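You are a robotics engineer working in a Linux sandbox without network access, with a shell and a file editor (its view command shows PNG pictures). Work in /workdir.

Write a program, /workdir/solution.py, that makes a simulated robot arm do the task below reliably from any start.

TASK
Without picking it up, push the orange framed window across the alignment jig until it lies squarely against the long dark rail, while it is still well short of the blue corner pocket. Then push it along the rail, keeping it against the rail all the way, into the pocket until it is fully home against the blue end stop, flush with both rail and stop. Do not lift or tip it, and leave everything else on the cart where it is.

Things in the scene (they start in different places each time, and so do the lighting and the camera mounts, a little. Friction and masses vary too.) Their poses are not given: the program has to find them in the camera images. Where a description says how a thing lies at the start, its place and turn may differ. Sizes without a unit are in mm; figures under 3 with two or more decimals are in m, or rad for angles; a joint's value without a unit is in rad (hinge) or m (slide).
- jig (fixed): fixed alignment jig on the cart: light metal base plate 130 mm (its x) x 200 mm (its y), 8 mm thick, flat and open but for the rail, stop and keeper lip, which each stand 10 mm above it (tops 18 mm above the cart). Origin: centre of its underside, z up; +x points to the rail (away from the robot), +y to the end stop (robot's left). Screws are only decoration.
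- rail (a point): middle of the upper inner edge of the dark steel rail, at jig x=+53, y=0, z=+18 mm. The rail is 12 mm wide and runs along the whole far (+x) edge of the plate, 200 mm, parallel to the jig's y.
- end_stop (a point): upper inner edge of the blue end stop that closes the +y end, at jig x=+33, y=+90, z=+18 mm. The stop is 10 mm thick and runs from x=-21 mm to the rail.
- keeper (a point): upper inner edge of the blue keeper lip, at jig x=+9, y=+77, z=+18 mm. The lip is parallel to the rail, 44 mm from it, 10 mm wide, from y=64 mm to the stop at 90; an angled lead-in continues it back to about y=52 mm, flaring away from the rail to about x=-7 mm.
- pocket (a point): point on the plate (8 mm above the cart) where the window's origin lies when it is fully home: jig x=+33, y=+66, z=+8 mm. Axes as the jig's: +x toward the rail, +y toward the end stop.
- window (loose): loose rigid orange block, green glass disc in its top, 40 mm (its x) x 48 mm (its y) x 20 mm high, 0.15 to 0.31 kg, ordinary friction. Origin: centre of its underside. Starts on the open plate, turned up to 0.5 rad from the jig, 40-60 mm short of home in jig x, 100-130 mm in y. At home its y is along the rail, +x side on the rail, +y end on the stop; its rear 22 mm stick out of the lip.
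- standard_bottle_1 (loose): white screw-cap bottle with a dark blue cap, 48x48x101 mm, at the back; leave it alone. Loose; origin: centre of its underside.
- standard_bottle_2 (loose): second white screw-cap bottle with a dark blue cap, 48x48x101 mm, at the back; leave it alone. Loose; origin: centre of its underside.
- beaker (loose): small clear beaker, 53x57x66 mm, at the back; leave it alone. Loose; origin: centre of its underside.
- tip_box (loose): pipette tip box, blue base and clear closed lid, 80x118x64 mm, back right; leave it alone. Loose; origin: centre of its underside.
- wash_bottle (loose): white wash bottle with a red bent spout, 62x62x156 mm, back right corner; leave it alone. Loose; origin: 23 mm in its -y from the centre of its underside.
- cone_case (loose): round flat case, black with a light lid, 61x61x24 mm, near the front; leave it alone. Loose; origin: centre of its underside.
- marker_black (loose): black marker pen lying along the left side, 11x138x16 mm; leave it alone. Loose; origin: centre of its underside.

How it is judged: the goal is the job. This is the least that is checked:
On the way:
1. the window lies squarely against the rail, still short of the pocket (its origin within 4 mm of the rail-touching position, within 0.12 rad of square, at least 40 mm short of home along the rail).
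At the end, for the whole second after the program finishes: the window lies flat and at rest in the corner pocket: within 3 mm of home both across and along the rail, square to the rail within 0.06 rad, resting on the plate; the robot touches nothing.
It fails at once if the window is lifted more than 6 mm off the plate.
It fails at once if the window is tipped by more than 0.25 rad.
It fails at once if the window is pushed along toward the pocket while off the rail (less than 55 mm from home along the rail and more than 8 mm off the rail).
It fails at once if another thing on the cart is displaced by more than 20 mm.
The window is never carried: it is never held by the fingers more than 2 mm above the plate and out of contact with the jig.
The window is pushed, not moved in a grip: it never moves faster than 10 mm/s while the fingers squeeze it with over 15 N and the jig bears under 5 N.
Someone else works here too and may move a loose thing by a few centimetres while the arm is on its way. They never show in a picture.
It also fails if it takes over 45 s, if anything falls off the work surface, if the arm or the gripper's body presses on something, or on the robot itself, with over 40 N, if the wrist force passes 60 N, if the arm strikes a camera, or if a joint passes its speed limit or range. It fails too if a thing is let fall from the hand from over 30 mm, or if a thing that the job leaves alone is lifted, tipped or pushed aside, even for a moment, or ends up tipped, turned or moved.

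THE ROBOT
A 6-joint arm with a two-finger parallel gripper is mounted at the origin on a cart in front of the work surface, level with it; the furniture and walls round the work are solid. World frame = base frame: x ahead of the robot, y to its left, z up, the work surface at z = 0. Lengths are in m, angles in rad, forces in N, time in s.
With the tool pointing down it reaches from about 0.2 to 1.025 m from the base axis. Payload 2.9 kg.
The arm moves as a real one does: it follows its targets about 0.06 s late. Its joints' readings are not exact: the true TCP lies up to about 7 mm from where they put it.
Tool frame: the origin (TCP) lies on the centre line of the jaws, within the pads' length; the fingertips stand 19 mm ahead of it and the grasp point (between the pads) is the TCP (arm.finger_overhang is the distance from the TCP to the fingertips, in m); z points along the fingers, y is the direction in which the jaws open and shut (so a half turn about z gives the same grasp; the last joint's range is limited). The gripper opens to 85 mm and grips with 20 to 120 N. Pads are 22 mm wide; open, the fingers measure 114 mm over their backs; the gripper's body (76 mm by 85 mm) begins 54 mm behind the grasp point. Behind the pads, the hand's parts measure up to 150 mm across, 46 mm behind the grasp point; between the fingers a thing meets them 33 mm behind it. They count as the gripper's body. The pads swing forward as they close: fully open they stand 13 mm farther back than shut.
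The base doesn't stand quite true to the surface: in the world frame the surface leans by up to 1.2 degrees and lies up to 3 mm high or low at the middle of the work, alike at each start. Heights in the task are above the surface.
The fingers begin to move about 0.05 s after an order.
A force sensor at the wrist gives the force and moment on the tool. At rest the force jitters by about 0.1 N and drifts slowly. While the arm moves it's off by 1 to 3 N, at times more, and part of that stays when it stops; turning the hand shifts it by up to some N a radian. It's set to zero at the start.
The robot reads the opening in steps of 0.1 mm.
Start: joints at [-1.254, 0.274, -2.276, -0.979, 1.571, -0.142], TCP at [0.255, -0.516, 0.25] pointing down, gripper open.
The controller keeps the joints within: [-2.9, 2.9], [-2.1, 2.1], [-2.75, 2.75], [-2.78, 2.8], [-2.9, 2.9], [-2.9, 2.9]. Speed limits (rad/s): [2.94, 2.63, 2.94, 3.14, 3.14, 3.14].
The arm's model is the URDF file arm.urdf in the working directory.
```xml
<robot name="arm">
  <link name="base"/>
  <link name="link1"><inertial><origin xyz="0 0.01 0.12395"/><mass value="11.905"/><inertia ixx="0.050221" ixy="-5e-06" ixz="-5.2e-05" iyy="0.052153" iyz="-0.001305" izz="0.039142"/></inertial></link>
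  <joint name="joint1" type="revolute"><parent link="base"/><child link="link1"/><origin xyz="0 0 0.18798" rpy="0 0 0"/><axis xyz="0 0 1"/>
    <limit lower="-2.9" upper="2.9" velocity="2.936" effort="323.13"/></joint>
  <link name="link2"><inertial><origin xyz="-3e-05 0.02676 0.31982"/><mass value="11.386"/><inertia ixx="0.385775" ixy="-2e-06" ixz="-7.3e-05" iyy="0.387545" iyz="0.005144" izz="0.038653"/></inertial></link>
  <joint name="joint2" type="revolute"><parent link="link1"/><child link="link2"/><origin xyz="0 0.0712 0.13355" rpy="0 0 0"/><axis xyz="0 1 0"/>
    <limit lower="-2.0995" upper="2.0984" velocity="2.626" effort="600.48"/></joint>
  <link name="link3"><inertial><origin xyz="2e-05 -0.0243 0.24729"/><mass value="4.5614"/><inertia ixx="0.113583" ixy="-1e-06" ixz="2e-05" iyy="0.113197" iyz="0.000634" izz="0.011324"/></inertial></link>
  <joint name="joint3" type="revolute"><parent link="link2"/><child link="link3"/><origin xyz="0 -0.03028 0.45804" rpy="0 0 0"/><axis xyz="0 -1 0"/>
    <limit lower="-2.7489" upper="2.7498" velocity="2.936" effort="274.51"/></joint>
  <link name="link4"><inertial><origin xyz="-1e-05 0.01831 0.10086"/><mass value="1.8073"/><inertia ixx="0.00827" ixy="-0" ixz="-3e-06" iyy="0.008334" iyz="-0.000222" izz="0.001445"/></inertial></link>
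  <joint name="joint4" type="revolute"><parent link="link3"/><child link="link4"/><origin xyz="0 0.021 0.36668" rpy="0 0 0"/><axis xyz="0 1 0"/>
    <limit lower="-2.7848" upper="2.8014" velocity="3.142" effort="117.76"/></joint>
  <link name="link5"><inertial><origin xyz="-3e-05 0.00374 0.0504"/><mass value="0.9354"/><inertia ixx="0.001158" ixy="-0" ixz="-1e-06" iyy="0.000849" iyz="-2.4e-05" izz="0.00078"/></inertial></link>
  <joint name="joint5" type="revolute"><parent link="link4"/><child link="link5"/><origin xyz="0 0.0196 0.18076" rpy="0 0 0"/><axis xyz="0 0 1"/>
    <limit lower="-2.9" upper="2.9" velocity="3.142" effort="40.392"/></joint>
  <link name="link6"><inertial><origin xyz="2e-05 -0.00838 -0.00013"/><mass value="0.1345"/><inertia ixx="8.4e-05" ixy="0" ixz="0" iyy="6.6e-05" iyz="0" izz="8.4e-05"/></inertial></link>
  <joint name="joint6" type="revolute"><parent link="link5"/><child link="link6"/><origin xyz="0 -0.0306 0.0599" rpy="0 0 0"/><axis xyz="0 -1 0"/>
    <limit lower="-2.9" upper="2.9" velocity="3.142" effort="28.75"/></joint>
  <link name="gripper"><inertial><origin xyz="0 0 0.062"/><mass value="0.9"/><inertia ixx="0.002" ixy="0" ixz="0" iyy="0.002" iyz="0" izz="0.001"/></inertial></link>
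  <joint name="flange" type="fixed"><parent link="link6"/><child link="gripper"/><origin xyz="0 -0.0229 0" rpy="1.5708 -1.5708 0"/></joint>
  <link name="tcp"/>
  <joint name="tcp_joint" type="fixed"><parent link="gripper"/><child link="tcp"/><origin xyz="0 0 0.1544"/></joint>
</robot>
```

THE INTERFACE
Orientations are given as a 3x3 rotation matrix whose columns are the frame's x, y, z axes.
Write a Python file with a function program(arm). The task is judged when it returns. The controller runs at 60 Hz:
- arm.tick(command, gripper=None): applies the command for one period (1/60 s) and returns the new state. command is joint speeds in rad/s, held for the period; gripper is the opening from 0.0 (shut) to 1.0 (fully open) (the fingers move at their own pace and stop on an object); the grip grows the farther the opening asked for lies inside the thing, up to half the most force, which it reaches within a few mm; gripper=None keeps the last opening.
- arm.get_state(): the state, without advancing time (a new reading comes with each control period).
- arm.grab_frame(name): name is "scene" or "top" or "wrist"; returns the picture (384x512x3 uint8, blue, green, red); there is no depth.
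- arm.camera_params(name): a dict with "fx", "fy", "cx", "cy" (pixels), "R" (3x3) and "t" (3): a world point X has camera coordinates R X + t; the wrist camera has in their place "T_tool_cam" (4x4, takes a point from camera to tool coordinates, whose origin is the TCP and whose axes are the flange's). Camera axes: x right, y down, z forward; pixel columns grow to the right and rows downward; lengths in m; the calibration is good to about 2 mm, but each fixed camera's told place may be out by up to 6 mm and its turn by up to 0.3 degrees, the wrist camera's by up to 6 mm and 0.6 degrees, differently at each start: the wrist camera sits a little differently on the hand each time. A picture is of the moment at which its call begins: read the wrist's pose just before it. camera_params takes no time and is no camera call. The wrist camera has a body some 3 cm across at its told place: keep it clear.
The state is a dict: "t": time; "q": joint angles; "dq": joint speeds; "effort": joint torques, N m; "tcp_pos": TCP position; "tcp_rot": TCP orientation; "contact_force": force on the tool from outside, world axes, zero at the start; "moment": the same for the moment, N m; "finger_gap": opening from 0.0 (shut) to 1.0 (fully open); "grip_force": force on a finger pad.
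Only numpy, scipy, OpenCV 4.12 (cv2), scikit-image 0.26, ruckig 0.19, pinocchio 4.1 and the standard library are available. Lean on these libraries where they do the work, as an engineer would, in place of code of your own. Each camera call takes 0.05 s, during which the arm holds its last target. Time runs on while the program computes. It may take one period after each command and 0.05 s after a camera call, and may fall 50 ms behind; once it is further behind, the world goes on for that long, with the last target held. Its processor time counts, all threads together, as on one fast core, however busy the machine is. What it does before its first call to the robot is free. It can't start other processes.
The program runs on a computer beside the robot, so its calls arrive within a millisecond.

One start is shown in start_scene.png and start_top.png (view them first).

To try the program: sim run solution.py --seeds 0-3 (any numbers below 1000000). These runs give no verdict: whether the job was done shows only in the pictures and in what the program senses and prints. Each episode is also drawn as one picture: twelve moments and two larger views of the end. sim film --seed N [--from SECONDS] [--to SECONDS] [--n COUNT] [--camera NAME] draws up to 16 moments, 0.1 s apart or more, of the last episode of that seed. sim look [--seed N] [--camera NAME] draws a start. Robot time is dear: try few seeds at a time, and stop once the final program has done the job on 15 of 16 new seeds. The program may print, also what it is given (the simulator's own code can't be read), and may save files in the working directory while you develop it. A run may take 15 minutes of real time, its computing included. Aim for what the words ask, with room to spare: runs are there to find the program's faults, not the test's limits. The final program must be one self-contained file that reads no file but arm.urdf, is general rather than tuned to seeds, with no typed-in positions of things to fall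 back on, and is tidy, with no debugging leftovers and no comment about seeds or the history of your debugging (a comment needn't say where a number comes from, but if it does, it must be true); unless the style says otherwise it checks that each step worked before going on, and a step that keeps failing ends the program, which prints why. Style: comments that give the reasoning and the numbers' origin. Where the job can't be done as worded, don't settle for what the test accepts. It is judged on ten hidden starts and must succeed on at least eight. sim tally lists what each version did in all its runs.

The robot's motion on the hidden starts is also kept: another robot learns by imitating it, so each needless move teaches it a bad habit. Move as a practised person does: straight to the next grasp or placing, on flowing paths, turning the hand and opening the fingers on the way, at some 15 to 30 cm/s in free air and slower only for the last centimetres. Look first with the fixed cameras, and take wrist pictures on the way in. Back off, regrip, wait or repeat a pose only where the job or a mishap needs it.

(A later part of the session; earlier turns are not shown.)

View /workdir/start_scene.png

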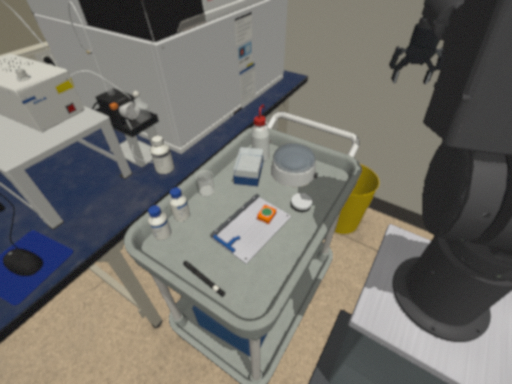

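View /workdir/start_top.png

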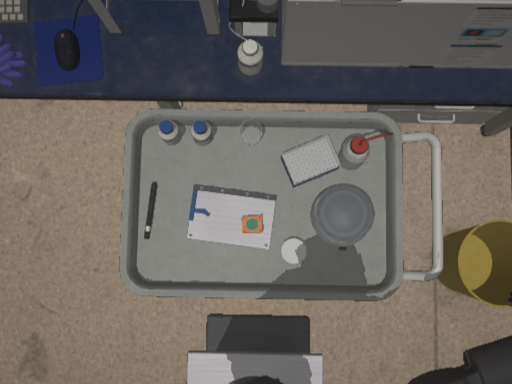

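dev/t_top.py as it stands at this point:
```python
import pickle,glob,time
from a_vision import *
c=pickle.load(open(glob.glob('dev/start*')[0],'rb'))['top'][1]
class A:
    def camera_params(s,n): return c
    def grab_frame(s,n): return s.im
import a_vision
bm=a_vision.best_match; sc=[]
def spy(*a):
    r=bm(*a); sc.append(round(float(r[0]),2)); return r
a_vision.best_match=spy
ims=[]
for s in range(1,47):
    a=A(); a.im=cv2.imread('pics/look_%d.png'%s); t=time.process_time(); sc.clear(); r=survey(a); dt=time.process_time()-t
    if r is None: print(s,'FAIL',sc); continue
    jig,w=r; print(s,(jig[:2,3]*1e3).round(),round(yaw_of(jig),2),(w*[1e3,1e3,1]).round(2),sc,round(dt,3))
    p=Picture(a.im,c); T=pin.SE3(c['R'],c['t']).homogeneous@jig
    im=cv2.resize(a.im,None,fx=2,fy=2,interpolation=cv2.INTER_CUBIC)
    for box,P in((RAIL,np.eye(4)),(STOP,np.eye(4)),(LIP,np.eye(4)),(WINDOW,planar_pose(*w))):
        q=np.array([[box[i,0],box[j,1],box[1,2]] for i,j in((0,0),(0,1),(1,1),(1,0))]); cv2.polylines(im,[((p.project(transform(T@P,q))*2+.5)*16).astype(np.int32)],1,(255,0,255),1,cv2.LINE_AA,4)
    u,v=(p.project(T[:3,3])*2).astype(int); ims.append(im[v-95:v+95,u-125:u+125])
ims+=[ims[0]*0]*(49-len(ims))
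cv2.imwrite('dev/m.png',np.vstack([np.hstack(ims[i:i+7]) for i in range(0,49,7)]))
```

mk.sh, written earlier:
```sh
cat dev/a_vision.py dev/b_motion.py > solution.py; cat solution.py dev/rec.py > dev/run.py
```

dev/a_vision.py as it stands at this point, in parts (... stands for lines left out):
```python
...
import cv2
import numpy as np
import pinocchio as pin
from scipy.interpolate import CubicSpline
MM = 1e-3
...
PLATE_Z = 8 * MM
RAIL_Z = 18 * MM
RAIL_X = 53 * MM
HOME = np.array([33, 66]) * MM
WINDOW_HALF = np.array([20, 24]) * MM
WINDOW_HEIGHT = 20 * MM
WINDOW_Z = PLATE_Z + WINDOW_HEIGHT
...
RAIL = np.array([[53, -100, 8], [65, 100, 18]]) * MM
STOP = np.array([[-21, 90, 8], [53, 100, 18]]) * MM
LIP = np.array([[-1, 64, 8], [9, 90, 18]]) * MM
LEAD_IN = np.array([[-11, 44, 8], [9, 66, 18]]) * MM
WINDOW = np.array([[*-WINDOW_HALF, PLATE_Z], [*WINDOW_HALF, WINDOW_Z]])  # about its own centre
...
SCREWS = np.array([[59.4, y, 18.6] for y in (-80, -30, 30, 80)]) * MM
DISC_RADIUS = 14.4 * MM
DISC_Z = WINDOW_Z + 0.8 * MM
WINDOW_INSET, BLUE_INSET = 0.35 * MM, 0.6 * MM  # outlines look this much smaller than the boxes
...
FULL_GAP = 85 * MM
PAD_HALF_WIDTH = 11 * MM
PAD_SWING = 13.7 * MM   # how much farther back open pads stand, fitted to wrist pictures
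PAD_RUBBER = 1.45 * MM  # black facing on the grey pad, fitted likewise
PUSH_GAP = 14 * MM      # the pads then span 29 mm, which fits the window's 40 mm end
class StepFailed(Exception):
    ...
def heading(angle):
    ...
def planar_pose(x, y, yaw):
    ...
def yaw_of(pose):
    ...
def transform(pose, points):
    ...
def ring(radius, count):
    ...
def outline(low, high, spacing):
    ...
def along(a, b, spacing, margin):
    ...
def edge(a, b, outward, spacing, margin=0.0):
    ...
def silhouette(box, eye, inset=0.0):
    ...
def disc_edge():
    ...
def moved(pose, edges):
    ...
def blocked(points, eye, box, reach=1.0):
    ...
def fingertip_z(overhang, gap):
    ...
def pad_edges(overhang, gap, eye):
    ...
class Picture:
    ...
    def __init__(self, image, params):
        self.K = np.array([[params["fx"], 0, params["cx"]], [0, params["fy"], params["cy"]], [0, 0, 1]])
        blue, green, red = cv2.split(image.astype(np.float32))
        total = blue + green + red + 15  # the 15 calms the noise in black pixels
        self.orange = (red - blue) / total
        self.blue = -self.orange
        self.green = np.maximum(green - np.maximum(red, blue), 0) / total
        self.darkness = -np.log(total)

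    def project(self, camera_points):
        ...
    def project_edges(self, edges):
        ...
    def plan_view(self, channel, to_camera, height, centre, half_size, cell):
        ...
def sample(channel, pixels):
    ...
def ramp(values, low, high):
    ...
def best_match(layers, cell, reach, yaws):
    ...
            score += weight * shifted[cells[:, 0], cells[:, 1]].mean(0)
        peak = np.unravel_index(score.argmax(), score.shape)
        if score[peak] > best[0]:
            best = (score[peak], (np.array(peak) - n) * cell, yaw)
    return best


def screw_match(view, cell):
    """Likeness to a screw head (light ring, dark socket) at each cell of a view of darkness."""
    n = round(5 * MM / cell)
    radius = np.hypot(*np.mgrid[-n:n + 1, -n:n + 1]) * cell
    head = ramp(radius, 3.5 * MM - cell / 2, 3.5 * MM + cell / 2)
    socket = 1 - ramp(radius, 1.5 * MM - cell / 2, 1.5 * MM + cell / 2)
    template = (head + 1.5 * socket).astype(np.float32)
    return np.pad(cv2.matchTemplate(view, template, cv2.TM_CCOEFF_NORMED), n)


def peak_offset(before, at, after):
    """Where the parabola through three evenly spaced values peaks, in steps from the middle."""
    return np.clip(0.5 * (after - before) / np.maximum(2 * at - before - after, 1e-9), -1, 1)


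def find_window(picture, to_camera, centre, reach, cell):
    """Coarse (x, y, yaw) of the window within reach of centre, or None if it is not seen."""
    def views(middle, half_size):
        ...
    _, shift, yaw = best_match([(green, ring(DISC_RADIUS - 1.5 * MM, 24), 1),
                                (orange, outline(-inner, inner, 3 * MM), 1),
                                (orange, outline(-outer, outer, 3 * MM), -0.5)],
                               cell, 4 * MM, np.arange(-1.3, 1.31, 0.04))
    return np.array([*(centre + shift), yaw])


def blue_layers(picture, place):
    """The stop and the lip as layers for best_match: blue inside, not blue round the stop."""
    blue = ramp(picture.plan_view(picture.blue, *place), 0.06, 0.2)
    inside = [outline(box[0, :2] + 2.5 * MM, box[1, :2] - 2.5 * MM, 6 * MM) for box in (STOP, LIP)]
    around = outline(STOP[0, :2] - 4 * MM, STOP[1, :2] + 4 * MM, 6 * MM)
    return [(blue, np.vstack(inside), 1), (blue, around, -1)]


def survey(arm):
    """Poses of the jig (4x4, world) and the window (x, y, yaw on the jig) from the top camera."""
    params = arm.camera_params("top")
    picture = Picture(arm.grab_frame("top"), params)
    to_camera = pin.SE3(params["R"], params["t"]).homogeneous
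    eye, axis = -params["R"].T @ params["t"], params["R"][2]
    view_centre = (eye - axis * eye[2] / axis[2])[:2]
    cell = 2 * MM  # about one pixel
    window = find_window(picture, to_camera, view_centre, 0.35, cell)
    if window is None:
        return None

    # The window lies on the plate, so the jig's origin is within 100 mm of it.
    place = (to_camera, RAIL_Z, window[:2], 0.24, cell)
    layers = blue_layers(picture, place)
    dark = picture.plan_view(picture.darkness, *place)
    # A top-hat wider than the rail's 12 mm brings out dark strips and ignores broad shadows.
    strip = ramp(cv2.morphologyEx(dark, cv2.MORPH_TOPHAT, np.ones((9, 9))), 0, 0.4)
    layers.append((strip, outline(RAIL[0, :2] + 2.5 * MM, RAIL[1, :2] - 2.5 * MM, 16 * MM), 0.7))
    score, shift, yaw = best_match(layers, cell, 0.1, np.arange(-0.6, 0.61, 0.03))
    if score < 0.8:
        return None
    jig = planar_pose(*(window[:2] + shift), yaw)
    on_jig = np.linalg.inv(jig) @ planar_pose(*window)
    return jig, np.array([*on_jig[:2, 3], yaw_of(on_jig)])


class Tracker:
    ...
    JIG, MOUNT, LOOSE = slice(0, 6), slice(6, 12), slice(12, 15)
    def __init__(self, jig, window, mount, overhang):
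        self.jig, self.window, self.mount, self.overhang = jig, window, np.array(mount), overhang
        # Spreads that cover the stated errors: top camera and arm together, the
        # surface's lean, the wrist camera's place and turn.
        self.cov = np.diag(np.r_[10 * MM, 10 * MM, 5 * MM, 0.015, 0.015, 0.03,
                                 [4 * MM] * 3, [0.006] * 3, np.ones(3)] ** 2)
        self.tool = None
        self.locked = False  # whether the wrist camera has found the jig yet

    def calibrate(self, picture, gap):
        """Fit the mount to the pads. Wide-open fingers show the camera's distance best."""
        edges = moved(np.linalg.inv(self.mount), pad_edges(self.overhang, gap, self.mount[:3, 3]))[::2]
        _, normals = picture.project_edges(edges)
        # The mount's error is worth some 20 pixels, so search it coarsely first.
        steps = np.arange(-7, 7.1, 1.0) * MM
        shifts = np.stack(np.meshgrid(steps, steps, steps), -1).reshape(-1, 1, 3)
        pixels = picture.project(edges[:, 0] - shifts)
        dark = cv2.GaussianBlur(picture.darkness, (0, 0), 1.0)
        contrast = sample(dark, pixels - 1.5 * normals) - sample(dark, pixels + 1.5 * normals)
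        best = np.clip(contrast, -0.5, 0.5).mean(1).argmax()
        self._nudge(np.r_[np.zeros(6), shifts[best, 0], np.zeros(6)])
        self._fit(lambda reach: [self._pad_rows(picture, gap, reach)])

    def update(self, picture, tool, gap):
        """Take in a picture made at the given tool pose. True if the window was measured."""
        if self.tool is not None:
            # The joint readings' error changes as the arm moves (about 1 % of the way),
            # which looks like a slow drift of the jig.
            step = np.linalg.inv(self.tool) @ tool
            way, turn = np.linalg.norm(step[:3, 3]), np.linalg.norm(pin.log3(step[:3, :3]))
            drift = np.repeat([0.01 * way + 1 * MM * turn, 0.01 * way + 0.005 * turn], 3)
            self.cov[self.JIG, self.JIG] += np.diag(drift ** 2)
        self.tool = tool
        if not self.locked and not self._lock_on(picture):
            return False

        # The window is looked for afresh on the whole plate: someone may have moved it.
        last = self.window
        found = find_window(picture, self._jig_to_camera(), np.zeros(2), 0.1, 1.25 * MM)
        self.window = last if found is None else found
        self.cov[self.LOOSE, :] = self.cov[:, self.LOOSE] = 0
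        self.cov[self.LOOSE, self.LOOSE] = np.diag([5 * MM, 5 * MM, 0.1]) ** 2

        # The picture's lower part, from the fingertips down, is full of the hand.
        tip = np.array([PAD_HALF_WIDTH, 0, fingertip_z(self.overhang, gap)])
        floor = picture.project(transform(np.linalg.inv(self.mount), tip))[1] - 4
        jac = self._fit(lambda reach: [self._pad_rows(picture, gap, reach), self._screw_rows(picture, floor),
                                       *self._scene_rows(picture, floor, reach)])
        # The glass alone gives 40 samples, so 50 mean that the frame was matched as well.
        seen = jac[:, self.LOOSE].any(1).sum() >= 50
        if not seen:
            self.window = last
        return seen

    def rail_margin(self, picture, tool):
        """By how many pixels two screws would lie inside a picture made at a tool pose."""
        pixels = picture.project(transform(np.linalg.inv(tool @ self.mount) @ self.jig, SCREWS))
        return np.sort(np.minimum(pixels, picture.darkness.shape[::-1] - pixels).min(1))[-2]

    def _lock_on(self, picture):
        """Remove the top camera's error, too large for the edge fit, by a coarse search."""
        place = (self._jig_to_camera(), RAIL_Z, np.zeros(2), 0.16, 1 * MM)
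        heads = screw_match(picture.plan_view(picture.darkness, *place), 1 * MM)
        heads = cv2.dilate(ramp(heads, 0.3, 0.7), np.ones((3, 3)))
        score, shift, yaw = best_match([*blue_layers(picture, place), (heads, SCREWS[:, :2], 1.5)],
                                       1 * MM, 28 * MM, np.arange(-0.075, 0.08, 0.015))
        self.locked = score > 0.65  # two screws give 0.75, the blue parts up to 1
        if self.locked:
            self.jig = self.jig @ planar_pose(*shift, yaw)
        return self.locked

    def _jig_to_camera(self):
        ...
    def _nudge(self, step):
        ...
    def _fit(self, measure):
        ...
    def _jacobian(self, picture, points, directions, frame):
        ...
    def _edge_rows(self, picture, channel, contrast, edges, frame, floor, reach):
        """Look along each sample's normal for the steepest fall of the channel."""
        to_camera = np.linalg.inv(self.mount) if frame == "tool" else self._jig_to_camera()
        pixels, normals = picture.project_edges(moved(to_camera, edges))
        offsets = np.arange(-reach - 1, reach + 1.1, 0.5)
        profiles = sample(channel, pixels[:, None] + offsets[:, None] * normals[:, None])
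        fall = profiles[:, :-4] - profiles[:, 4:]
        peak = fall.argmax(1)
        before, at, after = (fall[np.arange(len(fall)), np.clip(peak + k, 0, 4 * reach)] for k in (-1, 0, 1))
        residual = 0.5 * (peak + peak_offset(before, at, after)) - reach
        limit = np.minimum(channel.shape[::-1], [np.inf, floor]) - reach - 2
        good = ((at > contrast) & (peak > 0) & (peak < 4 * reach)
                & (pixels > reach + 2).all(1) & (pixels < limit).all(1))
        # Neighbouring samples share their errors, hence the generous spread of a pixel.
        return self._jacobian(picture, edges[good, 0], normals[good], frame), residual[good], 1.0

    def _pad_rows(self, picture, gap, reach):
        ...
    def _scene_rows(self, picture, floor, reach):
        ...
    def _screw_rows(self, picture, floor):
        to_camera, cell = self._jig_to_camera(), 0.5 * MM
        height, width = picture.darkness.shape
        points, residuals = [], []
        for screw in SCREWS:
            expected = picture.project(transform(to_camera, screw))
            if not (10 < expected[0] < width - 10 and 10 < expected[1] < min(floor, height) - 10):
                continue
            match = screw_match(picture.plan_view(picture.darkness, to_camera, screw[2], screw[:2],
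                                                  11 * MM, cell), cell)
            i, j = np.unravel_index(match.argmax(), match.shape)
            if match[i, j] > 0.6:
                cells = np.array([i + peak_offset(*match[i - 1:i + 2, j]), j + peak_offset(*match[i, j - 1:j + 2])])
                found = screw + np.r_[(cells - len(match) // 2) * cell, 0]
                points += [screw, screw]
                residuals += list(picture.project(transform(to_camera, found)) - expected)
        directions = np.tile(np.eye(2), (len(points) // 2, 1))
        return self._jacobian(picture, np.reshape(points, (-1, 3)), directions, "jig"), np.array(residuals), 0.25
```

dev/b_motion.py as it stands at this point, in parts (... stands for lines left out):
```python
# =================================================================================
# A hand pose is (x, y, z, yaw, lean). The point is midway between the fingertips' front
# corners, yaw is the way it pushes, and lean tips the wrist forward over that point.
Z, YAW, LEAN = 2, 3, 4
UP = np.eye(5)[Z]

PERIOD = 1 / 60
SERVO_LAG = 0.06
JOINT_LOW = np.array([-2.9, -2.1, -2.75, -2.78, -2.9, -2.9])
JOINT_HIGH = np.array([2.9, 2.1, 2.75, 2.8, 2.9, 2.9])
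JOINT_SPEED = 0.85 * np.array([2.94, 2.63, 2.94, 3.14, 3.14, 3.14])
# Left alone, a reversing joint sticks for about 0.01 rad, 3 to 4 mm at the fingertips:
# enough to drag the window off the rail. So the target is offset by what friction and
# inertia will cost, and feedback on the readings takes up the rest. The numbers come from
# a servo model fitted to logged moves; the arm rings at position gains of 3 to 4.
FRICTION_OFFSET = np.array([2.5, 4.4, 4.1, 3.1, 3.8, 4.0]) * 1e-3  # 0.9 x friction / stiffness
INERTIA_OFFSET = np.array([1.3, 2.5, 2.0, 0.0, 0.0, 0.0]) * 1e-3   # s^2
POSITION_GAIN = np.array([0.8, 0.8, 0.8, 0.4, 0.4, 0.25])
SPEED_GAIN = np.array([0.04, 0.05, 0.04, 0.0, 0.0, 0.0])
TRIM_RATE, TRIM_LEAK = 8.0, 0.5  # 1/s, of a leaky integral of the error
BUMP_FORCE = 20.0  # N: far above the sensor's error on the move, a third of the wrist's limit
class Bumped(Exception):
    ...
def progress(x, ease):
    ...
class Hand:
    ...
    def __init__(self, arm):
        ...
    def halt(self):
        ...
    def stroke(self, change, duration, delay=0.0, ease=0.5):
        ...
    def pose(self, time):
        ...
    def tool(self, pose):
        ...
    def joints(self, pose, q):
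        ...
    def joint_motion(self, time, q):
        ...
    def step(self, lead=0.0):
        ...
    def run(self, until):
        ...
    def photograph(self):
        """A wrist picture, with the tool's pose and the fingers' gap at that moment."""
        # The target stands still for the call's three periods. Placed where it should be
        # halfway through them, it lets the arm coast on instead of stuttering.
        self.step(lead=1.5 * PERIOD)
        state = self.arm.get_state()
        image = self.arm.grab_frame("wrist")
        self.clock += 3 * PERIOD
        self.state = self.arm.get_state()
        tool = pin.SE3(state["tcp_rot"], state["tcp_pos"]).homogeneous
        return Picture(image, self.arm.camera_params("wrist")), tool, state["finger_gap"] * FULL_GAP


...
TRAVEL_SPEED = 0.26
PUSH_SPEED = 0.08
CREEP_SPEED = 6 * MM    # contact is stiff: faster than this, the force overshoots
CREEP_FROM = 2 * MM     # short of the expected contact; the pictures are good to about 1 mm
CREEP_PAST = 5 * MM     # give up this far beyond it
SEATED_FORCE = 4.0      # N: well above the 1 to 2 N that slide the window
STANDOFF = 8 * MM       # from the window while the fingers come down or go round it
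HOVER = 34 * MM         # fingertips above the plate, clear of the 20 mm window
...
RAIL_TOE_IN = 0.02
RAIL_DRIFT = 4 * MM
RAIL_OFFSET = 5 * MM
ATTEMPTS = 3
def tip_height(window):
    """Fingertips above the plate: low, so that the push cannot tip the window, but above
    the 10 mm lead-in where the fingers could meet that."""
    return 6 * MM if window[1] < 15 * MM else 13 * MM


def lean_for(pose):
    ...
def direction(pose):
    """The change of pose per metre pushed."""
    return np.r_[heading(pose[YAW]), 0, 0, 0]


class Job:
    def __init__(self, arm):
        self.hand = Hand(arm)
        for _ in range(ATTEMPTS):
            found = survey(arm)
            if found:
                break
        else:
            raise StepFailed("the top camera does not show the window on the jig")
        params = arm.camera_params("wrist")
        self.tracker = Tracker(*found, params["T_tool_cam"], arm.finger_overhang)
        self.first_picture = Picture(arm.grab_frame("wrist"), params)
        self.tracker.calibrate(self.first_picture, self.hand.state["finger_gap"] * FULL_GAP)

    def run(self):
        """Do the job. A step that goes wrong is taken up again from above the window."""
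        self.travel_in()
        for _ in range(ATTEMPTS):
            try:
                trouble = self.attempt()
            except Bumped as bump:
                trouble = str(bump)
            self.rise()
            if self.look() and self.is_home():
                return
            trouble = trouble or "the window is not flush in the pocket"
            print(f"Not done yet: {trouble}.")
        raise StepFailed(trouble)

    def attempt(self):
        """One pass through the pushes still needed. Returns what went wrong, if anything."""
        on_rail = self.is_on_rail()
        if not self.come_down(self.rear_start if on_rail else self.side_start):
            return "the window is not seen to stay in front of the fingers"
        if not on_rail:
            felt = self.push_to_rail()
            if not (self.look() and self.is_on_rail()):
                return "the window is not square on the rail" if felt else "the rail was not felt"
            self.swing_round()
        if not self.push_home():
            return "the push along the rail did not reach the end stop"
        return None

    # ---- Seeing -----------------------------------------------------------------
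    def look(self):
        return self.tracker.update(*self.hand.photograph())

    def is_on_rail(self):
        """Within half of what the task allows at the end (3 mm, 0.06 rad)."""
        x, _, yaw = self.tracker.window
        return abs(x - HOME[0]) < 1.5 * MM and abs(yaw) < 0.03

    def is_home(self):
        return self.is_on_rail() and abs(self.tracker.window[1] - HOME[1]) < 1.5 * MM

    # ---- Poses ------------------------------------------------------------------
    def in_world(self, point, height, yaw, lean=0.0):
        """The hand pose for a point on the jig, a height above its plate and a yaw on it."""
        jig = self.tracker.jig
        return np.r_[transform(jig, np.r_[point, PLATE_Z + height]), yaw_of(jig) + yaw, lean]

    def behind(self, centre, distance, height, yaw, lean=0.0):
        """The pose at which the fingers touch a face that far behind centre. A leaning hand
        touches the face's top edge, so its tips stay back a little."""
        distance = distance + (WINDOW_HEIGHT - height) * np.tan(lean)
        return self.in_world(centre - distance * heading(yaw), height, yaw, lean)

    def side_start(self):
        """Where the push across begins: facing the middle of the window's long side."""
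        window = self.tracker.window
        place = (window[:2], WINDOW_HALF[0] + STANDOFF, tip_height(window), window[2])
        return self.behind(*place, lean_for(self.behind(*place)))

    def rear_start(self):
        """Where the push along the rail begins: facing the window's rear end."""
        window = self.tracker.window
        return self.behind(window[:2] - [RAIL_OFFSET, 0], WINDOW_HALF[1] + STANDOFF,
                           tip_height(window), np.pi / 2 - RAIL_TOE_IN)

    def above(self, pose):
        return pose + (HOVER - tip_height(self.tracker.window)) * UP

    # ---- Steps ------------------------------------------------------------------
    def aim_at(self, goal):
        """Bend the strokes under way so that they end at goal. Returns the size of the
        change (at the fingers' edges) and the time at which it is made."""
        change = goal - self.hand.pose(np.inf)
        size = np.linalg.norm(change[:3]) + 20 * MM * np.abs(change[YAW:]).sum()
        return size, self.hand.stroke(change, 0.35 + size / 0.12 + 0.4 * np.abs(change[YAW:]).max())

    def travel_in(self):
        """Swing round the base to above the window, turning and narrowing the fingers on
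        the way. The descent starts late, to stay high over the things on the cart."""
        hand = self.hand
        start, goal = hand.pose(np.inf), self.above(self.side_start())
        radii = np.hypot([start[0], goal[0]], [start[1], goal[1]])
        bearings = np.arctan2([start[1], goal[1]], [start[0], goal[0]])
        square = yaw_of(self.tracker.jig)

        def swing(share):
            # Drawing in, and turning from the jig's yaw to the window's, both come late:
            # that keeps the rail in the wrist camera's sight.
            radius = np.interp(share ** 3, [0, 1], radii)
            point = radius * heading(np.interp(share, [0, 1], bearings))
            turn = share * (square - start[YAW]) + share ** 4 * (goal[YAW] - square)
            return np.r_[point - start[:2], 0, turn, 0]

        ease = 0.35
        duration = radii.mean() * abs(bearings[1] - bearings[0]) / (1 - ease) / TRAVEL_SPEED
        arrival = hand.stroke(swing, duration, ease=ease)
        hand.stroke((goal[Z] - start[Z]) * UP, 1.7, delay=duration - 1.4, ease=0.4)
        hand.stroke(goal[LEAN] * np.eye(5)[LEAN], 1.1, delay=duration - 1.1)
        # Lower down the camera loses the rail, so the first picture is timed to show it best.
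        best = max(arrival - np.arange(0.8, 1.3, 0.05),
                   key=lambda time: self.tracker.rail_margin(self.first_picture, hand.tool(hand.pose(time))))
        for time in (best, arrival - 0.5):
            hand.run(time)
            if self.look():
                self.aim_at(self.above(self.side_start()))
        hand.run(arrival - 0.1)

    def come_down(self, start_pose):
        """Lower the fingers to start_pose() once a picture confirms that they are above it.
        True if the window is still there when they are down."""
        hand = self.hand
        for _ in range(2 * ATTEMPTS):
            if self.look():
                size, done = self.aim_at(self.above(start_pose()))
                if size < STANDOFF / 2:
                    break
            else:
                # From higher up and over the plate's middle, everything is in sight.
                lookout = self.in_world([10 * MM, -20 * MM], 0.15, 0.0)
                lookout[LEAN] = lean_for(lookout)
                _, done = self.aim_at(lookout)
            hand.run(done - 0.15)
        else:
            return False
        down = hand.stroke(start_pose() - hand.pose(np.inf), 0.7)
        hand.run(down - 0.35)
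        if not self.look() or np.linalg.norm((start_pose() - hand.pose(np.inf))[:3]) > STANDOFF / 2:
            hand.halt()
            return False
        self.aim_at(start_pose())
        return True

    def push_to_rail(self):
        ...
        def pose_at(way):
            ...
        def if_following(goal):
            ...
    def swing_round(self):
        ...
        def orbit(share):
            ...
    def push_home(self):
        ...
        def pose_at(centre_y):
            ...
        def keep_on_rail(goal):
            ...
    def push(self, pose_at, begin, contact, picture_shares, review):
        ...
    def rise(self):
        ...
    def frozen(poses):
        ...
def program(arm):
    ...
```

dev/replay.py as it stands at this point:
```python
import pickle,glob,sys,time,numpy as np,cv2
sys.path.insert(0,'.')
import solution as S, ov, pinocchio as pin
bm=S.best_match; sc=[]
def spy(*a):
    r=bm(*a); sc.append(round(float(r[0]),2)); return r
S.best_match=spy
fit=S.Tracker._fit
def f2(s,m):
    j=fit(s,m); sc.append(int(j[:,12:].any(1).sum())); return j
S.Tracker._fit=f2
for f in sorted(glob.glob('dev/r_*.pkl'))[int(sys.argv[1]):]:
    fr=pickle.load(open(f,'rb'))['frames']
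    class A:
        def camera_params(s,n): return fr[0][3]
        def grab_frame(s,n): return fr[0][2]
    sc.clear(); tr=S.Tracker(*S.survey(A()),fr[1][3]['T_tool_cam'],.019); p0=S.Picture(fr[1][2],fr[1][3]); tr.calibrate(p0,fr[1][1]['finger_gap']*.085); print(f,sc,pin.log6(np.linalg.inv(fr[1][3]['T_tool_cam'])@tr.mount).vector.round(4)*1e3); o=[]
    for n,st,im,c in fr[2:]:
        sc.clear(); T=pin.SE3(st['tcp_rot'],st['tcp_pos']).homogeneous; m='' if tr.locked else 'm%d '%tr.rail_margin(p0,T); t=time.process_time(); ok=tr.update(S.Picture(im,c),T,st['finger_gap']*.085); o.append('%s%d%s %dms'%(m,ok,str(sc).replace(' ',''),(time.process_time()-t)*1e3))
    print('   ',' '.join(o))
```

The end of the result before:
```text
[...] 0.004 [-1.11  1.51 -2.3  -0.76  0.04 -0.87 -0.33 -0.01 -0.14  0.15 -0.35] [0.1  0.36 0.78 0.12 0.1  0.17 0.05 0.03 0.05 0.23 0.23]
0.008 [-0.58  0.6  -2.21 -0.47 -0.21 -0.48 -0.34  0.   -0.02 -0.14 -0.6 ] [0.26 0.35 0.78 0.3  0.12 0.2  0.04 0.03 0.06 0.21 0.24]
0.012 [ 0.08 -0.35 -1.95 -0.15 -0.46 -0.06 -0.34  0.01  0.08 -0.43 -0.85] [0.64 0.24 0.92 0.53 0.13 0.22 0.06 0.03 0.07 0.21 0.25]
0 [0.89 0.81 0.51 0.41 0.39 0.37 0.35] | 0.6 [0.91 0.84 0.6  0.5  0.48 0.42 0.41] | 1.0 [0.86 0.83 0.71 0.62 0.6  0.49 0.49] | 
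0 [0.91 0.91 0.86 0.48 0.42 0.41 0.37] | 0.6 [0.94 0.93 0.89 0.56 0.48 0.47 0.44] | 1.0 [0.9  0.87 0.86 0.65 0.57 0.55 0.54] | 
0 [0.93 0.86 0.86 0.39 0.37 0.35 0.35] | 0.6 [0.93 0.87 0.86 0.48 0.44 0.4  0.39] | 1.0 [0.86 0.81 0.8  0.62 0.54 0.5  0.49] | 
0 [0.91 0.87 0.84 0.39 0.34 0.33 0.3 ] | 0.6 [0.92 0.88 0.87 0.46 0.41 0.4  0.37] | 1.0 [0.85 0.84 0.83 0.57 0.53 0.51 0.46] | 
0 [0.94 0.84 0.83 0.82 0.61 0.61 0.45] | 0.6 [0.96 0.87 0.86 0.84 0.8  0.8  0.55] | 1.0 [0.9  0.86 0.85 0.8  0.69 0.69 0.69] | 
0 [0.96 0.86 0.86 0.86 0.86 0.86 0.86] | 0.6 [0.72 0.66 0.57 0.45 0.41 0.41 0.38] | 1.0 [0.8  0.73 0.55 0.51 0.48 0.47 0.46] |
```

```bash
cd /workdir; python3 - <<'E'
def rep(a,b):
    global s
    assert a in s,a
    s=s.replace(a,b)
def sub(a,b,new):
    global s
    i=s.index(a); j=s.index(b,i); s=s[:i]+new+s[j:]
s=open('dev/a_vision.py').read()
sub("def screw_match","def peak_offset",'''def screw_match(view, cell):
    """Likeness to a screw head (light ring, dark socket) at each cell of a view of darkness."""
    n = round(5 * MM / cell)
    radius = np.hypot(*np.mgrid[-n:n + 1, -n:n + 1]) * cell
    # Soft edges, because pictures taken on the move are blurred.
    around = ramp(radius, 2.6 * MM, 4.4 * MM)
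    socket = 1 - ramp(radius, 0.6 * MM, 2.4 * MM)
    template = (around + 1.5 * socket).astype(np.float32)
    in_picture = cv2.erode(np.uint8(view < 0), np.ones(template.shape))  # the view is 0 outside it
    return np.pad(cv2.matchTemplate(view, template, cv2.TM_CCOEFF_NORMED), n) * in_picture


''')
sub("def blue_layers","def survey",'''def jig_layers(picture, to_camera, centre, half_size, cell):
    """The jig as layers for best_match: the blue parts score up to 1, the rail up to 0.7."""
    place = (to_camera, RAIL_Z, centre, half_size, cell)
    blue = ramp(picture.plan_view(picture.blue, *place), 0.06, 0.2)
    inside = [outline(box[0, :2] + 2.5 * MM, box[1, :2] - 2.5 * MM, 6 * MM) for box in (STOP, LIP)]
    around = outline(STOP[0, :2] - 4 * MM, STOP[1, :2] + 4 * MM, 6 * MM)
    # A top-hat wider than the rail's 12 mm brings out dark strips and ignores broad shadows.
    kernel = np.ones([2 * round(8 * MM / cell) + 1] * 2)
    strips = ramp(cv2.morphologyEx(picture.plan_view(picture.darkness, *place), cv2.MORPH_TOPHAT, kernel), 0, 0.4)
    rail = outline(RAIL[0, :2] + 2.5 * MM, RAIL[1, :2] - 2.5 * MM, 16 * MM)
    return [(blue, np.vstack(inside), 1), (blue, around, -1), (strips, rail, 0.7)]


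''')
sub("    place = (to_camera, RAIL_Z, window[:2], 0.24","    score, shift, yaw = best_match(layers","    layers = jig_layers(picture, to_camera, window[:2], 0.24, cell)\n")
rep("    if score < 0.8:\n","    if score < 0.9:  # more than the rail alone can score\n")
sub("        place = (self._jig_to_camera(), RAIL_Z","        if self.locked:\n            self.jig",'''        to_camera, centre, half_size, cell = self._jig_to_camera(), np.zeros(2), 0.16, 1 * MM
        heads = screw_match(picture.plan_view(picture.darkness, to_camera, RAIL_Z, centre, half_size, cell), cell)
        heads = cv2.dilate(ramp(heads, 0.4, 0.65), np.ones((3, 3)))
        layers = [*jig_layers(picture, to_camera, centre, half_size, cell), (heads, SCREWS[:, :2], 1.5)]
        score, shift, yaw = best_match(layers, cell, 28 * MM, np.arange(-0.075, 0.08, 0.015))
        self.locked = score > 0.8  # two screws (0.75) and some of the rail are enough
''')
rep('''        # The glass alone gives 40 samples, so 50 mean that the frame was matched as well.
        seen = jac[:, self.LOOSE].any(1).sum() >= 50''','''        # In full view the window gives 116 samples; between the hand and the rail, about 55.
        seen = jac[:, self.LOOSE].any(1).sum() >= 40''')
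rep("if match[i, j] > 0.6:","if match[i, j] > 0.55:")
open('dev/a_vision.py','w').write(s)
s=open('dev/b_motion.py').read()
rep("SERVO_LAG = 0.06\n","SERVO_LAG = 0.06\nEXPOSURE_LAG = 0.008  # s: blurred pictures fit best with the pose this much earlier\n")
rep('''        tool = pin.SE3(state["tcp_rot"], state["tcp_pos"]).homogeneous
''','''        pin.framesForwardKinematics(self.model, self.data, state["q"] - EXPOSURE_LAG * state["dq"])
        tool = self.data.oMf[self.tcp].homogeneous.copy()
''')
open('dev/b_motion.py','w').write(s)
E
sh dev/mk.sh; python3 dev/replay.py 2; python3 dev/t_top.py | awk '{print $(NF-1)}' | sort | head -3; python3 dev/t_top.py | grep -c FAIL
python3 - <<'E'
import pickle,glob,numpy as np,pinocchio as pin
M=pin.buildModelFromUrdf('arm.urdf'); D=M.createData()
R=pickle.load(open(sorted(glob.glob('dev/r_*.pkl'))[-1],'rb'))
for n,st,*_ in R['frames'][:5]:
    pin.framesForwardKinematics(M,D,st['q']); T=D.oMf[M.getFrameId('tcp')]; print((T.translation-st['tcp_pos'])*1e3,pin.log3(T.rotation.T@st['tcp_rot']))
E
```

```text
dev/r_1799219683700.pkl [0.96, 1.95, 1.59, 0] [-2.4 -4.5  2.2 -0.6  6.3  2.9]
    m79 1[2.73,1.0,1.87,116] 55ms 1[1.0,2.0,116] 35ms 1[1.0,2.0,116] 31ms 1[1.0,2.0,116] 31ms 1[1.0,1.89,81] 31ms 1[1.0,2.0,57] 31ms 1[1.0,1.98,88] 32ms 1[1.0,2.0,89] 33ms 1[1.0,2.0,78] 33ms
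dev/r_1799219721347.pkl [0.94, 1.93, 1.61, 0] [-2.5  1.2  1.9 -0.6  1.8  1.2]
    m42 1[1.21,1.0,1.9,116] 53ms 1[1.0,1.91,116] 32ms 1[1.0,1.89,116] 35ms 1[1.0,1.88,116] 36ms 1[1.0,1.88,116] 33ms 1[1.0,1.89,116] 34ms 1[1.0,1.89,116] 33ms 1[1.0,1.88,116] 29ms 1[1.0,1.89,116] 22ms 1[1.0,1.88,116] 36ms 1[1.0,1.89,116] 34ms 1[1.0,1.86,116] 42ms 1[1.0,1.89,75] 42ms 1[1.0,1.89,53] 38ms 1[1.0,2.0,93] 36ms 1[1.0,2.0,90] 36ms 1[1.0,2.0,96] 37ms
dev/r_1799219922328.pkl [0.94, 1.93, 1.61, 0] [-2.5  1.2  1.9 -0.6  1.8  1.2]
    m47 1[1.15,1.0,1.85,116] 51ms 1[1.0,1.94,116] 33ms 1[1.0,1.89,116] 34ms 1[1.0,1.89,116] 46ms 1[1.0,1.88,77] 40ms 1[1.0,1.89,53] 35ms 1[1.0,2.0,89] 36ms 1[1.0,2.0,93] 40ms 1[1.0,2.0,96] 41ms
dev/r_1799219952461.pkl [0.98, 1.95, 1.59, 0] [-0.2 -1.   3.5  0.5  2.7  2.1]
    m91 1[1.4,1.0,1.82,116] 53ms 1[1.0,1.91,116] 30ms 1[1.0,1.89,116] 34ms 1[1.0,1.89,116] 38ms 1[1.0,1.89,76] 38ms 1[1.0,1.89,54] 40ms 1[1.0,2.0,90] 37ms 1[1.0,2.0,73] 36ms 1[1.0,2.0,78] 40ms
dev/r_1799220142734.pkl [0.97, 1.9, 1.37, 0] [ 1.5  1.6  5.8 -0.7 -1.9 -4.2]
    m69 1[1.64,1.0,1.87,116] 51ms 1[1.0,2.0,116] 29ms 1[1.0,2.0,116] 34ms 1[1.0,2.0,116] 32ms 1[1.0,1.99,78] 39ms 1[1.0,2.0,57] 38ms 1[1.0,2.0,74] 36ms 1[1.0,2.0,75] 36ms 1[1.0,2.0,78] 38ms
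dev/r_1799220179052.pkl [0.85, 1.77, 1.56, 0] [ 4.4  3.7  0.7 -1.9  3.5  1.8]
    m81 1[1.93,1.0,1.87,116] 53ms 1[1.0,2.0,116] 34ms 1[1.0,2.0,116] 31ms 1[1.0,2.0,116] 26ms 1[1.0,1.98,79] 33ms 1[1.0,2.0,59] 28ms 1[1.0,2.0,74] 33ms 1[1.0,2.0,75] 35ms 1[1.0,2.0,78] 41ms
dev/r_1799220216349.pkl [0.99, 1.96, 1.61, 0] [-0.1 -3.1  5.4  0.4 -1.1 -2.1]
    m147 1[2.69,0.94,1.69,62] 54ms 1[1.0,1.89,116] 33ms 1[1.0,1.89,116] 31ms 1[1.0,1.89,116] 35ms 1[1.0,1.88,74] 42ms 1[1.0,1.89,52] 40ms 1[1.0,2.0,90] 36ms 1[1.0,2.0,90] 35ms 1[1.0,2.0,77] 37ms
dev/r_1799220264019.pkl [0.94, 1.83, 1.63, 0] [ 0.6  2.8  3.3 -1.4 -1.4 -3. ]
    m48 1[1.2,1.0,1.9,116] 44ms 1[1.0,1.98,116] 31ms 1[1.0,1.97,116] 33ms 1[1.0,1.89,116] 37ms 1[1.0,1.97,116] 33ms 1[1.0,1.97,116] 31ms 1[1.0,1.89,78] 37ms 1[1.0,2.0,56] 38ms 1[1.0,2.0,90] 36ms 1[1.0,2.0,75] 37ms 1[1.0,2.0,78] 36ms
1.24]
1.32]
1.33]
0
[5.08493630e-04 2.51167774e-04 1.00685266e-07] [-3.67320510e-06 -6.74604221e-12 -3.67320536e-06]
[5.08491888e-04 2.51171296e-04 1.12535314e-07] [-3.67320510e-06 -6.74595272e-12 -3.67320536e-06]
[-2.21998163e-05  5.66706902e-04  1.21978316e-06] [-3.67320510e-06 -6.74598705e-12 -3.67320536e-06]
[-9.65747998e-05  5.58859855e-04  5.35213818e-08] [-3.67320510e-06 -6.74612016e-12 -3.67320536e-06]
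[-1.23883180e-04  5.53447338e-04  1.85207572e-07] [-3.67320510e-06 -6.74600194e-12 -3.67320536e-06]
```

```bash
cd /workdir; cat > dev/fake.py <<'E'

OFF=np.array(@OFF@); NLOOK=@N@
_survey=survey
def survey(arm):
    j,w=_survey(arm); return j,w+OFF
_upd=Tracker.update; CNT=[0]
def upd(s,*a):
    r=_upd(s,*a); CNT[0]+=1
    if CNT[0]<=NLOOK: s.window=s.window+OFF
    return r
Tracker.update=upd
E
f(){ (cat dev/run.py; sed "s/@OFF@/$1/; s/@N@/$2/" dev/fake.py) > dev/runf.py; sim run dev/runf.py --seeds $3; }
f "[.035,0,.1]" 2 101; f "[-.01,.035,-.2]" 1 102; f "[-.02,-.02,0]" 3 103
```

```text
seed 101: ran (12.5 s, 0.05 s of it while the program computed)
  peaks (forces smoothed over 0.04 s; joint_speed as a share of its limit): {'wrist_N': 8.57, 'joint_speed': 0.62}
  printed:
    The window is home, flush with the rail and the end stop.
    dev/r_1799220432153.pkl
    2.85 1 win   18.2  -56.1 -0.113  tip   39.4 -102.0 185.0  jig 487.8 54.6 -3.6 -0.252
    3.20 1 win   18.4  -56.2 -0.110  tip    1.4  -63.2 116.2  jig 488.1 54.7 -2.9 -0.250
    3.60 1 win  -16.5  -56.2 -0.210  tip  -10.4  -53.3  48.7  jig 488.3 54.7 -2.6 -0.250
    4.27 1 win  -16.2  -56.3 -0.207  tip  -44.5  -49.9  35.7  jig 488.3 54.7 -3.6 -0.250
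    4.70 1 win  -16.4  -56.2 -0.209  tip  -45.2  -51.3  17.2  jig 488.3 54.7 -3.5 -0.250
    5.58 1 win   14.4  -60.7 -0.050  tip   -6.6  -59.6   5.9  jig 488.0 54.8 -3.2 -0.251
    6.62 1 win   32.9  -61.1  0.003  tip   12.1  -61.1   6.0  jig 488.4 54.8 -3.1 -0.251
    8.57 1 win   33.2  -32.1  0.001  tip   27.9  -56.0   5.5  jig 488.8 53.6 -2.6 -0.251
    9.27 1 win   33.2   37.8  0.003  tip   30.0   14.0   6.3  jig 488.5 53.1 -2.9 -0.252
    11.15 1 win   33.0   65.9  0.012  tip   31.3   32.7  56.6  jig 488.4 53.7 -3.0 -0.252
    come_down end True@4.70; push_to_rail end True@6.55; swing_round end None@7.73; push_home end True@10.28; rise end None@11.08;
seed 101 drawn, picture: /workdir/pics/film_14_101.png
1 run
seed 102: ran (12.02 s, 0.12 s of it while the program computed)
  peaks (forces smoothed over 0.04 s; joint_speed as a share of its limit): {'wrist_N': 8.73, 'joint_speed': 0.62}
  printed:
    The window is home, flush with the rail and the end stop.
    dev/r_1799220471741.pkl
    2.63 1 win  -35.6  -22.8 -0.138  tip   36.7 -113.4 217.5  jig 482.7 25.9 -3.9 -0.204
    3.23 1 win  -24.8  -57.9  0.063  tip  -52.4  -28.6 115.5  jig 482.1 26.3 -3.1 -0.203
    3.63 1 win  -25.3  -56.8  0.059  tip  -62.7  -32.6  48.9  jig 482.1 26.3 -3.1 -0.203
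    4.07 1 win  -24.9  -57.6  0.064  tip  -55.7  -59.1  18.9  jig 482.3 26.6 -3.4 -0.202
    4.97 1 win   12.1  -55.0  0.019  tip  -10.0  -56.3   6.0  jig 482.0 27.1 -3.2 -0.200
    6.03 1 win   32.9  -55.2 -0.000  tip   11.0  -56.1   6.1  jig 482.4 26.9 -3.2 -0.200
    7.95 1 win   32.9  -28.3  0.002  tip   27.8  -52.0   6.5  jig 483.1 25.5 -3.2 -0.201
    8.63 1 win   32.9   38.5 -0.002  tip   29.6   14.9   6.3  jig 483.1 24.8 -3.2 -0.197
    10.65 1 win   33.0   66.0  0.003  tip   31.1   33.1  56.2  jig 483.0 25.7 -2.9 -0.198
    come_down end True@4.07; push_to_rail end True@5.97; swing_round end None@7.15; push_home end True@9.78; rise end None@10.58;
seed 102 drawn, picture: /workdir/pics/film_15_102.png
1 run
seed 103: ran (13.58 s, 0.05 s of it while the program computed)
  peaks (forces smoothed over 0.04 s; joint_speed as a share of its limit): {'wrist_N': 8.6, 'joint_speed': 0.6}
  printed:
    Not done yet: the window is not seen to stay in front of the fingers.
    The window is home, flush with the rail and the end stop.
    dev/r_1799220513568.pkl
    2.60 1 win  -29.0  -79.6  0.361  tip  -47.1 -181.8 207.4  jig 532.3 61.4 -3.9 0.199
    3.10 1 win  -29.0  -79.1  0.365  tip  -53.3 -105.0 115.5  jig 532.1 61.1 -3.3 0.199
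    3.50 1 win  -28.7  -78.5  0.368  tip  -55.9  -89.1  50.2  jig 531.9 61.2 -3.5 0.200
    3.93 1 win   -8.4  -58.7  0.368  tip  -55.0  -89.2  17.5  jig 532.0 61.1 -3.5 0.200
    4.82 1 win   -8.8  -58.6  0.371  tip  -62.9  -93.1  55.9  jig 532.0 61.2 -4.0 0.201
    4.88 1 win   -8.8  -58.6  0.370  tip  -63.0  -93.0  56.0  jig 531.9 61.2 -4.1 0.201
    5.50 1 win   -8.9  -60.0  0.371  tip  -36.5  -70.5  34.4  jig 531.6 62.3 -4.1 0.202
    5.93 1 win   -8.6  -59.9  0.372  tip  -34.9  -71.0  18.0  jig 531.6 62.3 -3.8 0.203
    6.82 1 win   16.6  -52.8  0.093  tip   -2.7  -54.5   6.3  jig 530.8 61.7 -4.0 0.215
    7.73 1 win   32.9  -52.3  0.002  tip   13.5  -52.3   6.2  jig 531.2 61.7 -4.0 0.213
    9.62 1 win   32.9  -26.8 -0.008  tip   27.0  -50.4   4.7  jig 531.9 60.6 -3.6 0.211
    10.30 1 win   33.2   39.7 -0.000  tip   30.0   15.9   6.1  jig 531.8 60.3 -3.6 0.210
    12.23 1 win   33.0   65.9  0.003  tip   30.3   32.9  56.9  jig 531.5 60.9 -3.7 0.210
    come_down end False@3.93; rise end None@4.75; come_down end True@5.93; push_to_rail end True@7.67; swing_round end None@8.83; push_home end True@11.37; rise end None@12.17;
seed 103 drawn, picture: /workdir/pics/film_16_103.png
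1 run
```

```bash
cd /workdir; python3 - <<'E'
def rep(a,b):
    global s
    assert a in s,a
    s=s.replace(a,b)
def sub(a,b,new):
    global s
    i=s.index(a); j=s.index(b,i); s=s[:i]+new+s[j:]
s=open('dev/a_vision.py').read()
rep("    def rail_margin(self, picture, tool):","    def rail_margin(self, tool):")
rep('''        pixels = picture.project(transform(np.linalg.inv(tool @ self.mount) @ self.jig, SCREWS))
        return np.sort(np.minimum(pixels, picture.darkness.shape[::-1] - pixels).min(1))[-2]''',
'''        pixels = self.lens.project(transform(np.linalg.inv(tool @ self.mount) @ self.jig, SCREWS))
        return np.sort(np.minimum(pixels, self.lens.size - pixels).min(1))[-2]''')
rep("        self.tool = None\n","        self.tool = None     # the tool's pose at the last picture\n        self.lens = None     # any wrist picture, for its projection\n")
rep("        edges = moved(np.linalg.inv(self.mount), pad_edges(self.overhang, gap, self.mount[:3, 3]))[::2]","        self.lens = picture\n        edges = moved(np.linalg.inv(self.mount), pad_edges(self.overhang, gap, self.mount[:3, 3]))[::2]")
rep("        blue, green, red = cv2","        self.size = np.array(image.shape[1::-1])\n        blue, green, red = cv2")
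rep("np.minimum(channel.shape[::-1], [np.inf, floor])","np.minimum(picture.size, [np.inf, floor])")
rep("        height, width = picture.darkness.shape\n","        width, height = picture.size\n")
open('dev/a_vision.py','w').write(s)
s=open('dev/b_motion.py').read()
sub("        self.first_picture =","    def run(self):\n        \"\"\"Do",'''        self.tracker.calibrate(Picture(arm.grab_frame("wrist"), params), self.hand.state["finger_gap"] * FULL_GAP)
        self.detour_ends = 0.0  # when the last large change of aim will have been made

''')
rep("rail_margin(self.first_picture, hand","rail_margin(hand")
rep("else 13 * MM","else 14 * MM")
sub("    def aim_at","    def travel_in",'''    def aim_at(self, goal):
        """Bend the strokes under way so that they end at goal. True if that took only a
        small change, one that fits within the gap left between fingers and window."""
        change = goal - self.hand.pose(np.inf)
        size = np.linalg.norm(change[:3]) + 20 * MM * np.abs(change[YAW:]).sum()  # at the fingers' edges
        ends = self.hand.stroke(change, 0.35 + size / 0.12 + 0.4 * np.abs(change[YAW:]).max())
        small = size < STANDOFF / 2
        if not small:
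            self.detour_ends = max(self.detour_ends, ends)
        return small

''')
sub("        for _ in range(2 * ATTEMPTS):","        else:\n            return False",'''        for _ in range(2 * ATTEMPTS):
            hand.run(self.detour_ends - 0.15)
            if not self.look():
                # From higher up and over the plate's middle, everything is in sight.
                lookout = self.in_world([10 * MM, -20 * MM], 0.15, 0.0)
                lookout[LEAN] = lean_for(lookout)
                self.aim_at(lookout)
            elif self.aim_at(self.above(start_pose())):
                break
''')
open('dev/b_motion.py','w').write(s)
E
sh dev/mk.sh
cat > dev/fake2.py <<'E'

ST=dict(n=0,off=np.zeros(3))
_rise=Job.rise
def rise(s):
    _rise(s); ST['n']+=1; ST['off']=np.array({1:[0,-.002,0],2:[-.002,0,0]}.get(ST['n'],[0,0,0]))
Job.rise=rise
_push=Job.push
def push(s,*a):
    ST['off']=np.zeros(3); return _push(s,*a)
Job.push=push
_upd=Tracker.update
def upd(s,*a):
    r=_upd(s,*a); s.window=s.window+ST['off']; return r
Tracker.update=upd
E
cat dev/run.py dev/fake2.py > dev/runf.py; sim run dev/runf.py --seeds 104;  (cat dev/run.py; sed "s/@OFF@/[-.01,.035,-.2]/; s/@N@/1/" dev/fake.py) > dev/runf.py; sim run dev/runf.py --seeds 105
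```

```text
seed 104: ran (20.59 s, 0.12 s of it while the program computed)
  peaks (forces smoothed over 0.04 s; joint_speed as a share of its limit): {'wrist_N': 14.64, 'joint_speed': 0.65}
  printed:
    Not done yet: the window is not flush in the pocket.
    Not done yet: the window is not flush in the pocket.
    The window is home, flush with the rail and the end stop.
    dev/r_1799220822764.pkl
    2.74 1 win  -18.8  -43.2  0.112  tip   29.9 -104.6 200.4  jig 466.0 56.2 -3.5 -0.236
    3.19 1 win  -18.6  -43.0  0.114  tip  -34.4  -55.1 113.4  jig 464.9 56.4 -3.0 -0.235
    3.59 1 win  -19.1  -42.8  0.118  tip  -49.7  -46.6  49.2  jig 464.8 56.2 -2.8 -0.235
    4.03 1 win  -18.8  -42.6  0.116  tip  -50.0  -46.5  18.5  jig 464.7 56.1 -2.8 -0.234
    4.89 1 win   13.8  -41.5  0.031  tip   -8.8  -41.9   6.4  jig 464.2 57.1 -3.0 -0.231
    5.97 1 win   33.0  -40.0  0.002  tip   10.5  -39.6   6.1  jig 464.5 56.9 -3.1 -0.230
    7.83 1 win   33.0  -17.2  0.000  tip   27.7  -40.9   6.3  jig 465.2 55.5 -3.0 -0.229
    8.46 1 win   33.1   42.8  0.002  tip   29.8   19.0   6.2  jig 465.2 55.4 -3.1 -0.231
    10.34 1 win   33.1   63.9  0.006  tip   31.6   33.7  56.9  jig 465.0 56.0 -3.4 -0.231
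    10.41 1 win   33.1   63.9  0.007  tip   31.7   33.3  57.0  jig 465.0 56.0 -3.6 -0.231
    10.86 1 win   33.1   64.0  0.009  tip   26.4   33.0  35.0  jig 465.2 55.9 -3.5 -0.231
    11.28 1 win   33.1   63.9  0.007  tip   28.7   32.1  24.2  jig 465.2 56.0 -3.5 -0.231
    11.56 1 win   33.2   66.0  0.005  tip   27.8   34.5  14.1  jig 465.2 55.9 -3.8 -0.231
    11.76 1 win   33.2   66.0  0.005  tip   27.7   38.7  14.7  jig 465.2 55.8 -3.9 -0.230
    13.11 1 win   31.1   66.0  0.006  tip   29.2   33.8  56.7  jig 465.0 55.9 -4.0 -0.230
    13.18 1 win   31.1   66.0  0.006  tip   29.2   34.0  56.7  jig 465.0 55.8 -4.1 -0.230
    14.71 1 win   31.0   66.0  0.000  tip    3.5   65.3  34.5  jig 464.7 56.0 -3.9 -0.227
    15.12 1 win   30.9   66.0  0.000  tip    3.3   66.2  23.3  jig 464.9 56.0 -3.4 -0.228
    15.57 1 win   32.9   65.9 -0.002  tip    9.2   65.8  14.8  jig 464.7 56.0 -3.5 -0.228
    16.23 1 win   33.0   65.9  0.000  tip   13.8   65.6  14.1  jig 464.8 56.0 -3.4 -0.228
    17.61 1 win   33.1   65.9  0.009  tip   26.9   35.0  14.2  jig 464.8 55.9 -3.9 -0.234
    17.81 1 win   33.1   65.9  0.009  tip   27.5   39.0  14.3  jig 465.0 55.8 -3.9 -0.232
    19.23 1 win   33.1   66.0  0.010  tip   28.2   34.3  56.4  jig 464.7 55.8 -4.1 -0.231
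    come_down end True@4.03; push_to_rail end True@5.91; swing_round end None@7.09; push_home end True@9.47; rise end None@10.28; come_down end True@11.28; push_home end True@12.24; rise end None@13.04; come_down end True@15.12; push_to_rail end True@16.16; swing_round end None@17.34; push_home end True@18.34; rise end None@19.16;
seed 104 drawn, picture: /workdir/pics/film_17_104.png
1 run
seed 105: ran (12.17 s)
  peaks (forces smoothed over 0.04 s; joint_speed as a share of its limit): {'wrist_N': 10.37, 'joint_speed': 0.61}
  printed:
    The window is home, flush with the rail and the end stop.
    dev/r_1799220861239.pkl
    2.77 1 win  -29.4  -21.4  0.037  tip    8.9 -125.2 226.9  jig 507.3 54.8 -7.6 -0.002
    3.42 1 win  -18.3  -56.1  0.238  tip  -50.8  -30.0 111.2  jig 507.3 52.3 -4.1 -0.003
    4.18 1 win  -17.4  -55.6  0.243  tip  -46.1  -61.4  32.9  jig 507.3 52.3 -3.3 -0.002
    4.62 1 win  -17.3  -55.7  0.243  tip  -44.4  -62.0  17.5  jig 507.3 52.3 -3.2 -0.002
    5.52 1 win   13.1  -51.5  0.070  tip   -6.5  -52.8   6.0  jig 508.0 53.3 -3.0 0.000
    6.43 1 win   32.9  -50.1  0.003  tip   13.4  -50.0   6.1  jig 508.1 53.2 -3.0 -0.000
    8.33 1 win   33.1  -24.4  0.002  tip   28.1  -48.3   6.1  jig 508.4 52.6 -3.0 -0.001
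    9.00 1 win   33.1   40.5  0.001  tip   30.8   16.6   6.6  jig 508.4 52.1 -3.1 -0.001
    10.87 1 win   33.1   65.9  0.008  tip   31.3   32.5  56.4  jig 508.2 52.6 -3.0 -0.001
    come_down end True@4.62; push_to_rail end True@6.37; swing_round end None@7.55; push_home end True@10.00; rise end None@10.80;
seed 105 drawn, picture: /workdir/pics/film_18_105.png
1 run
```

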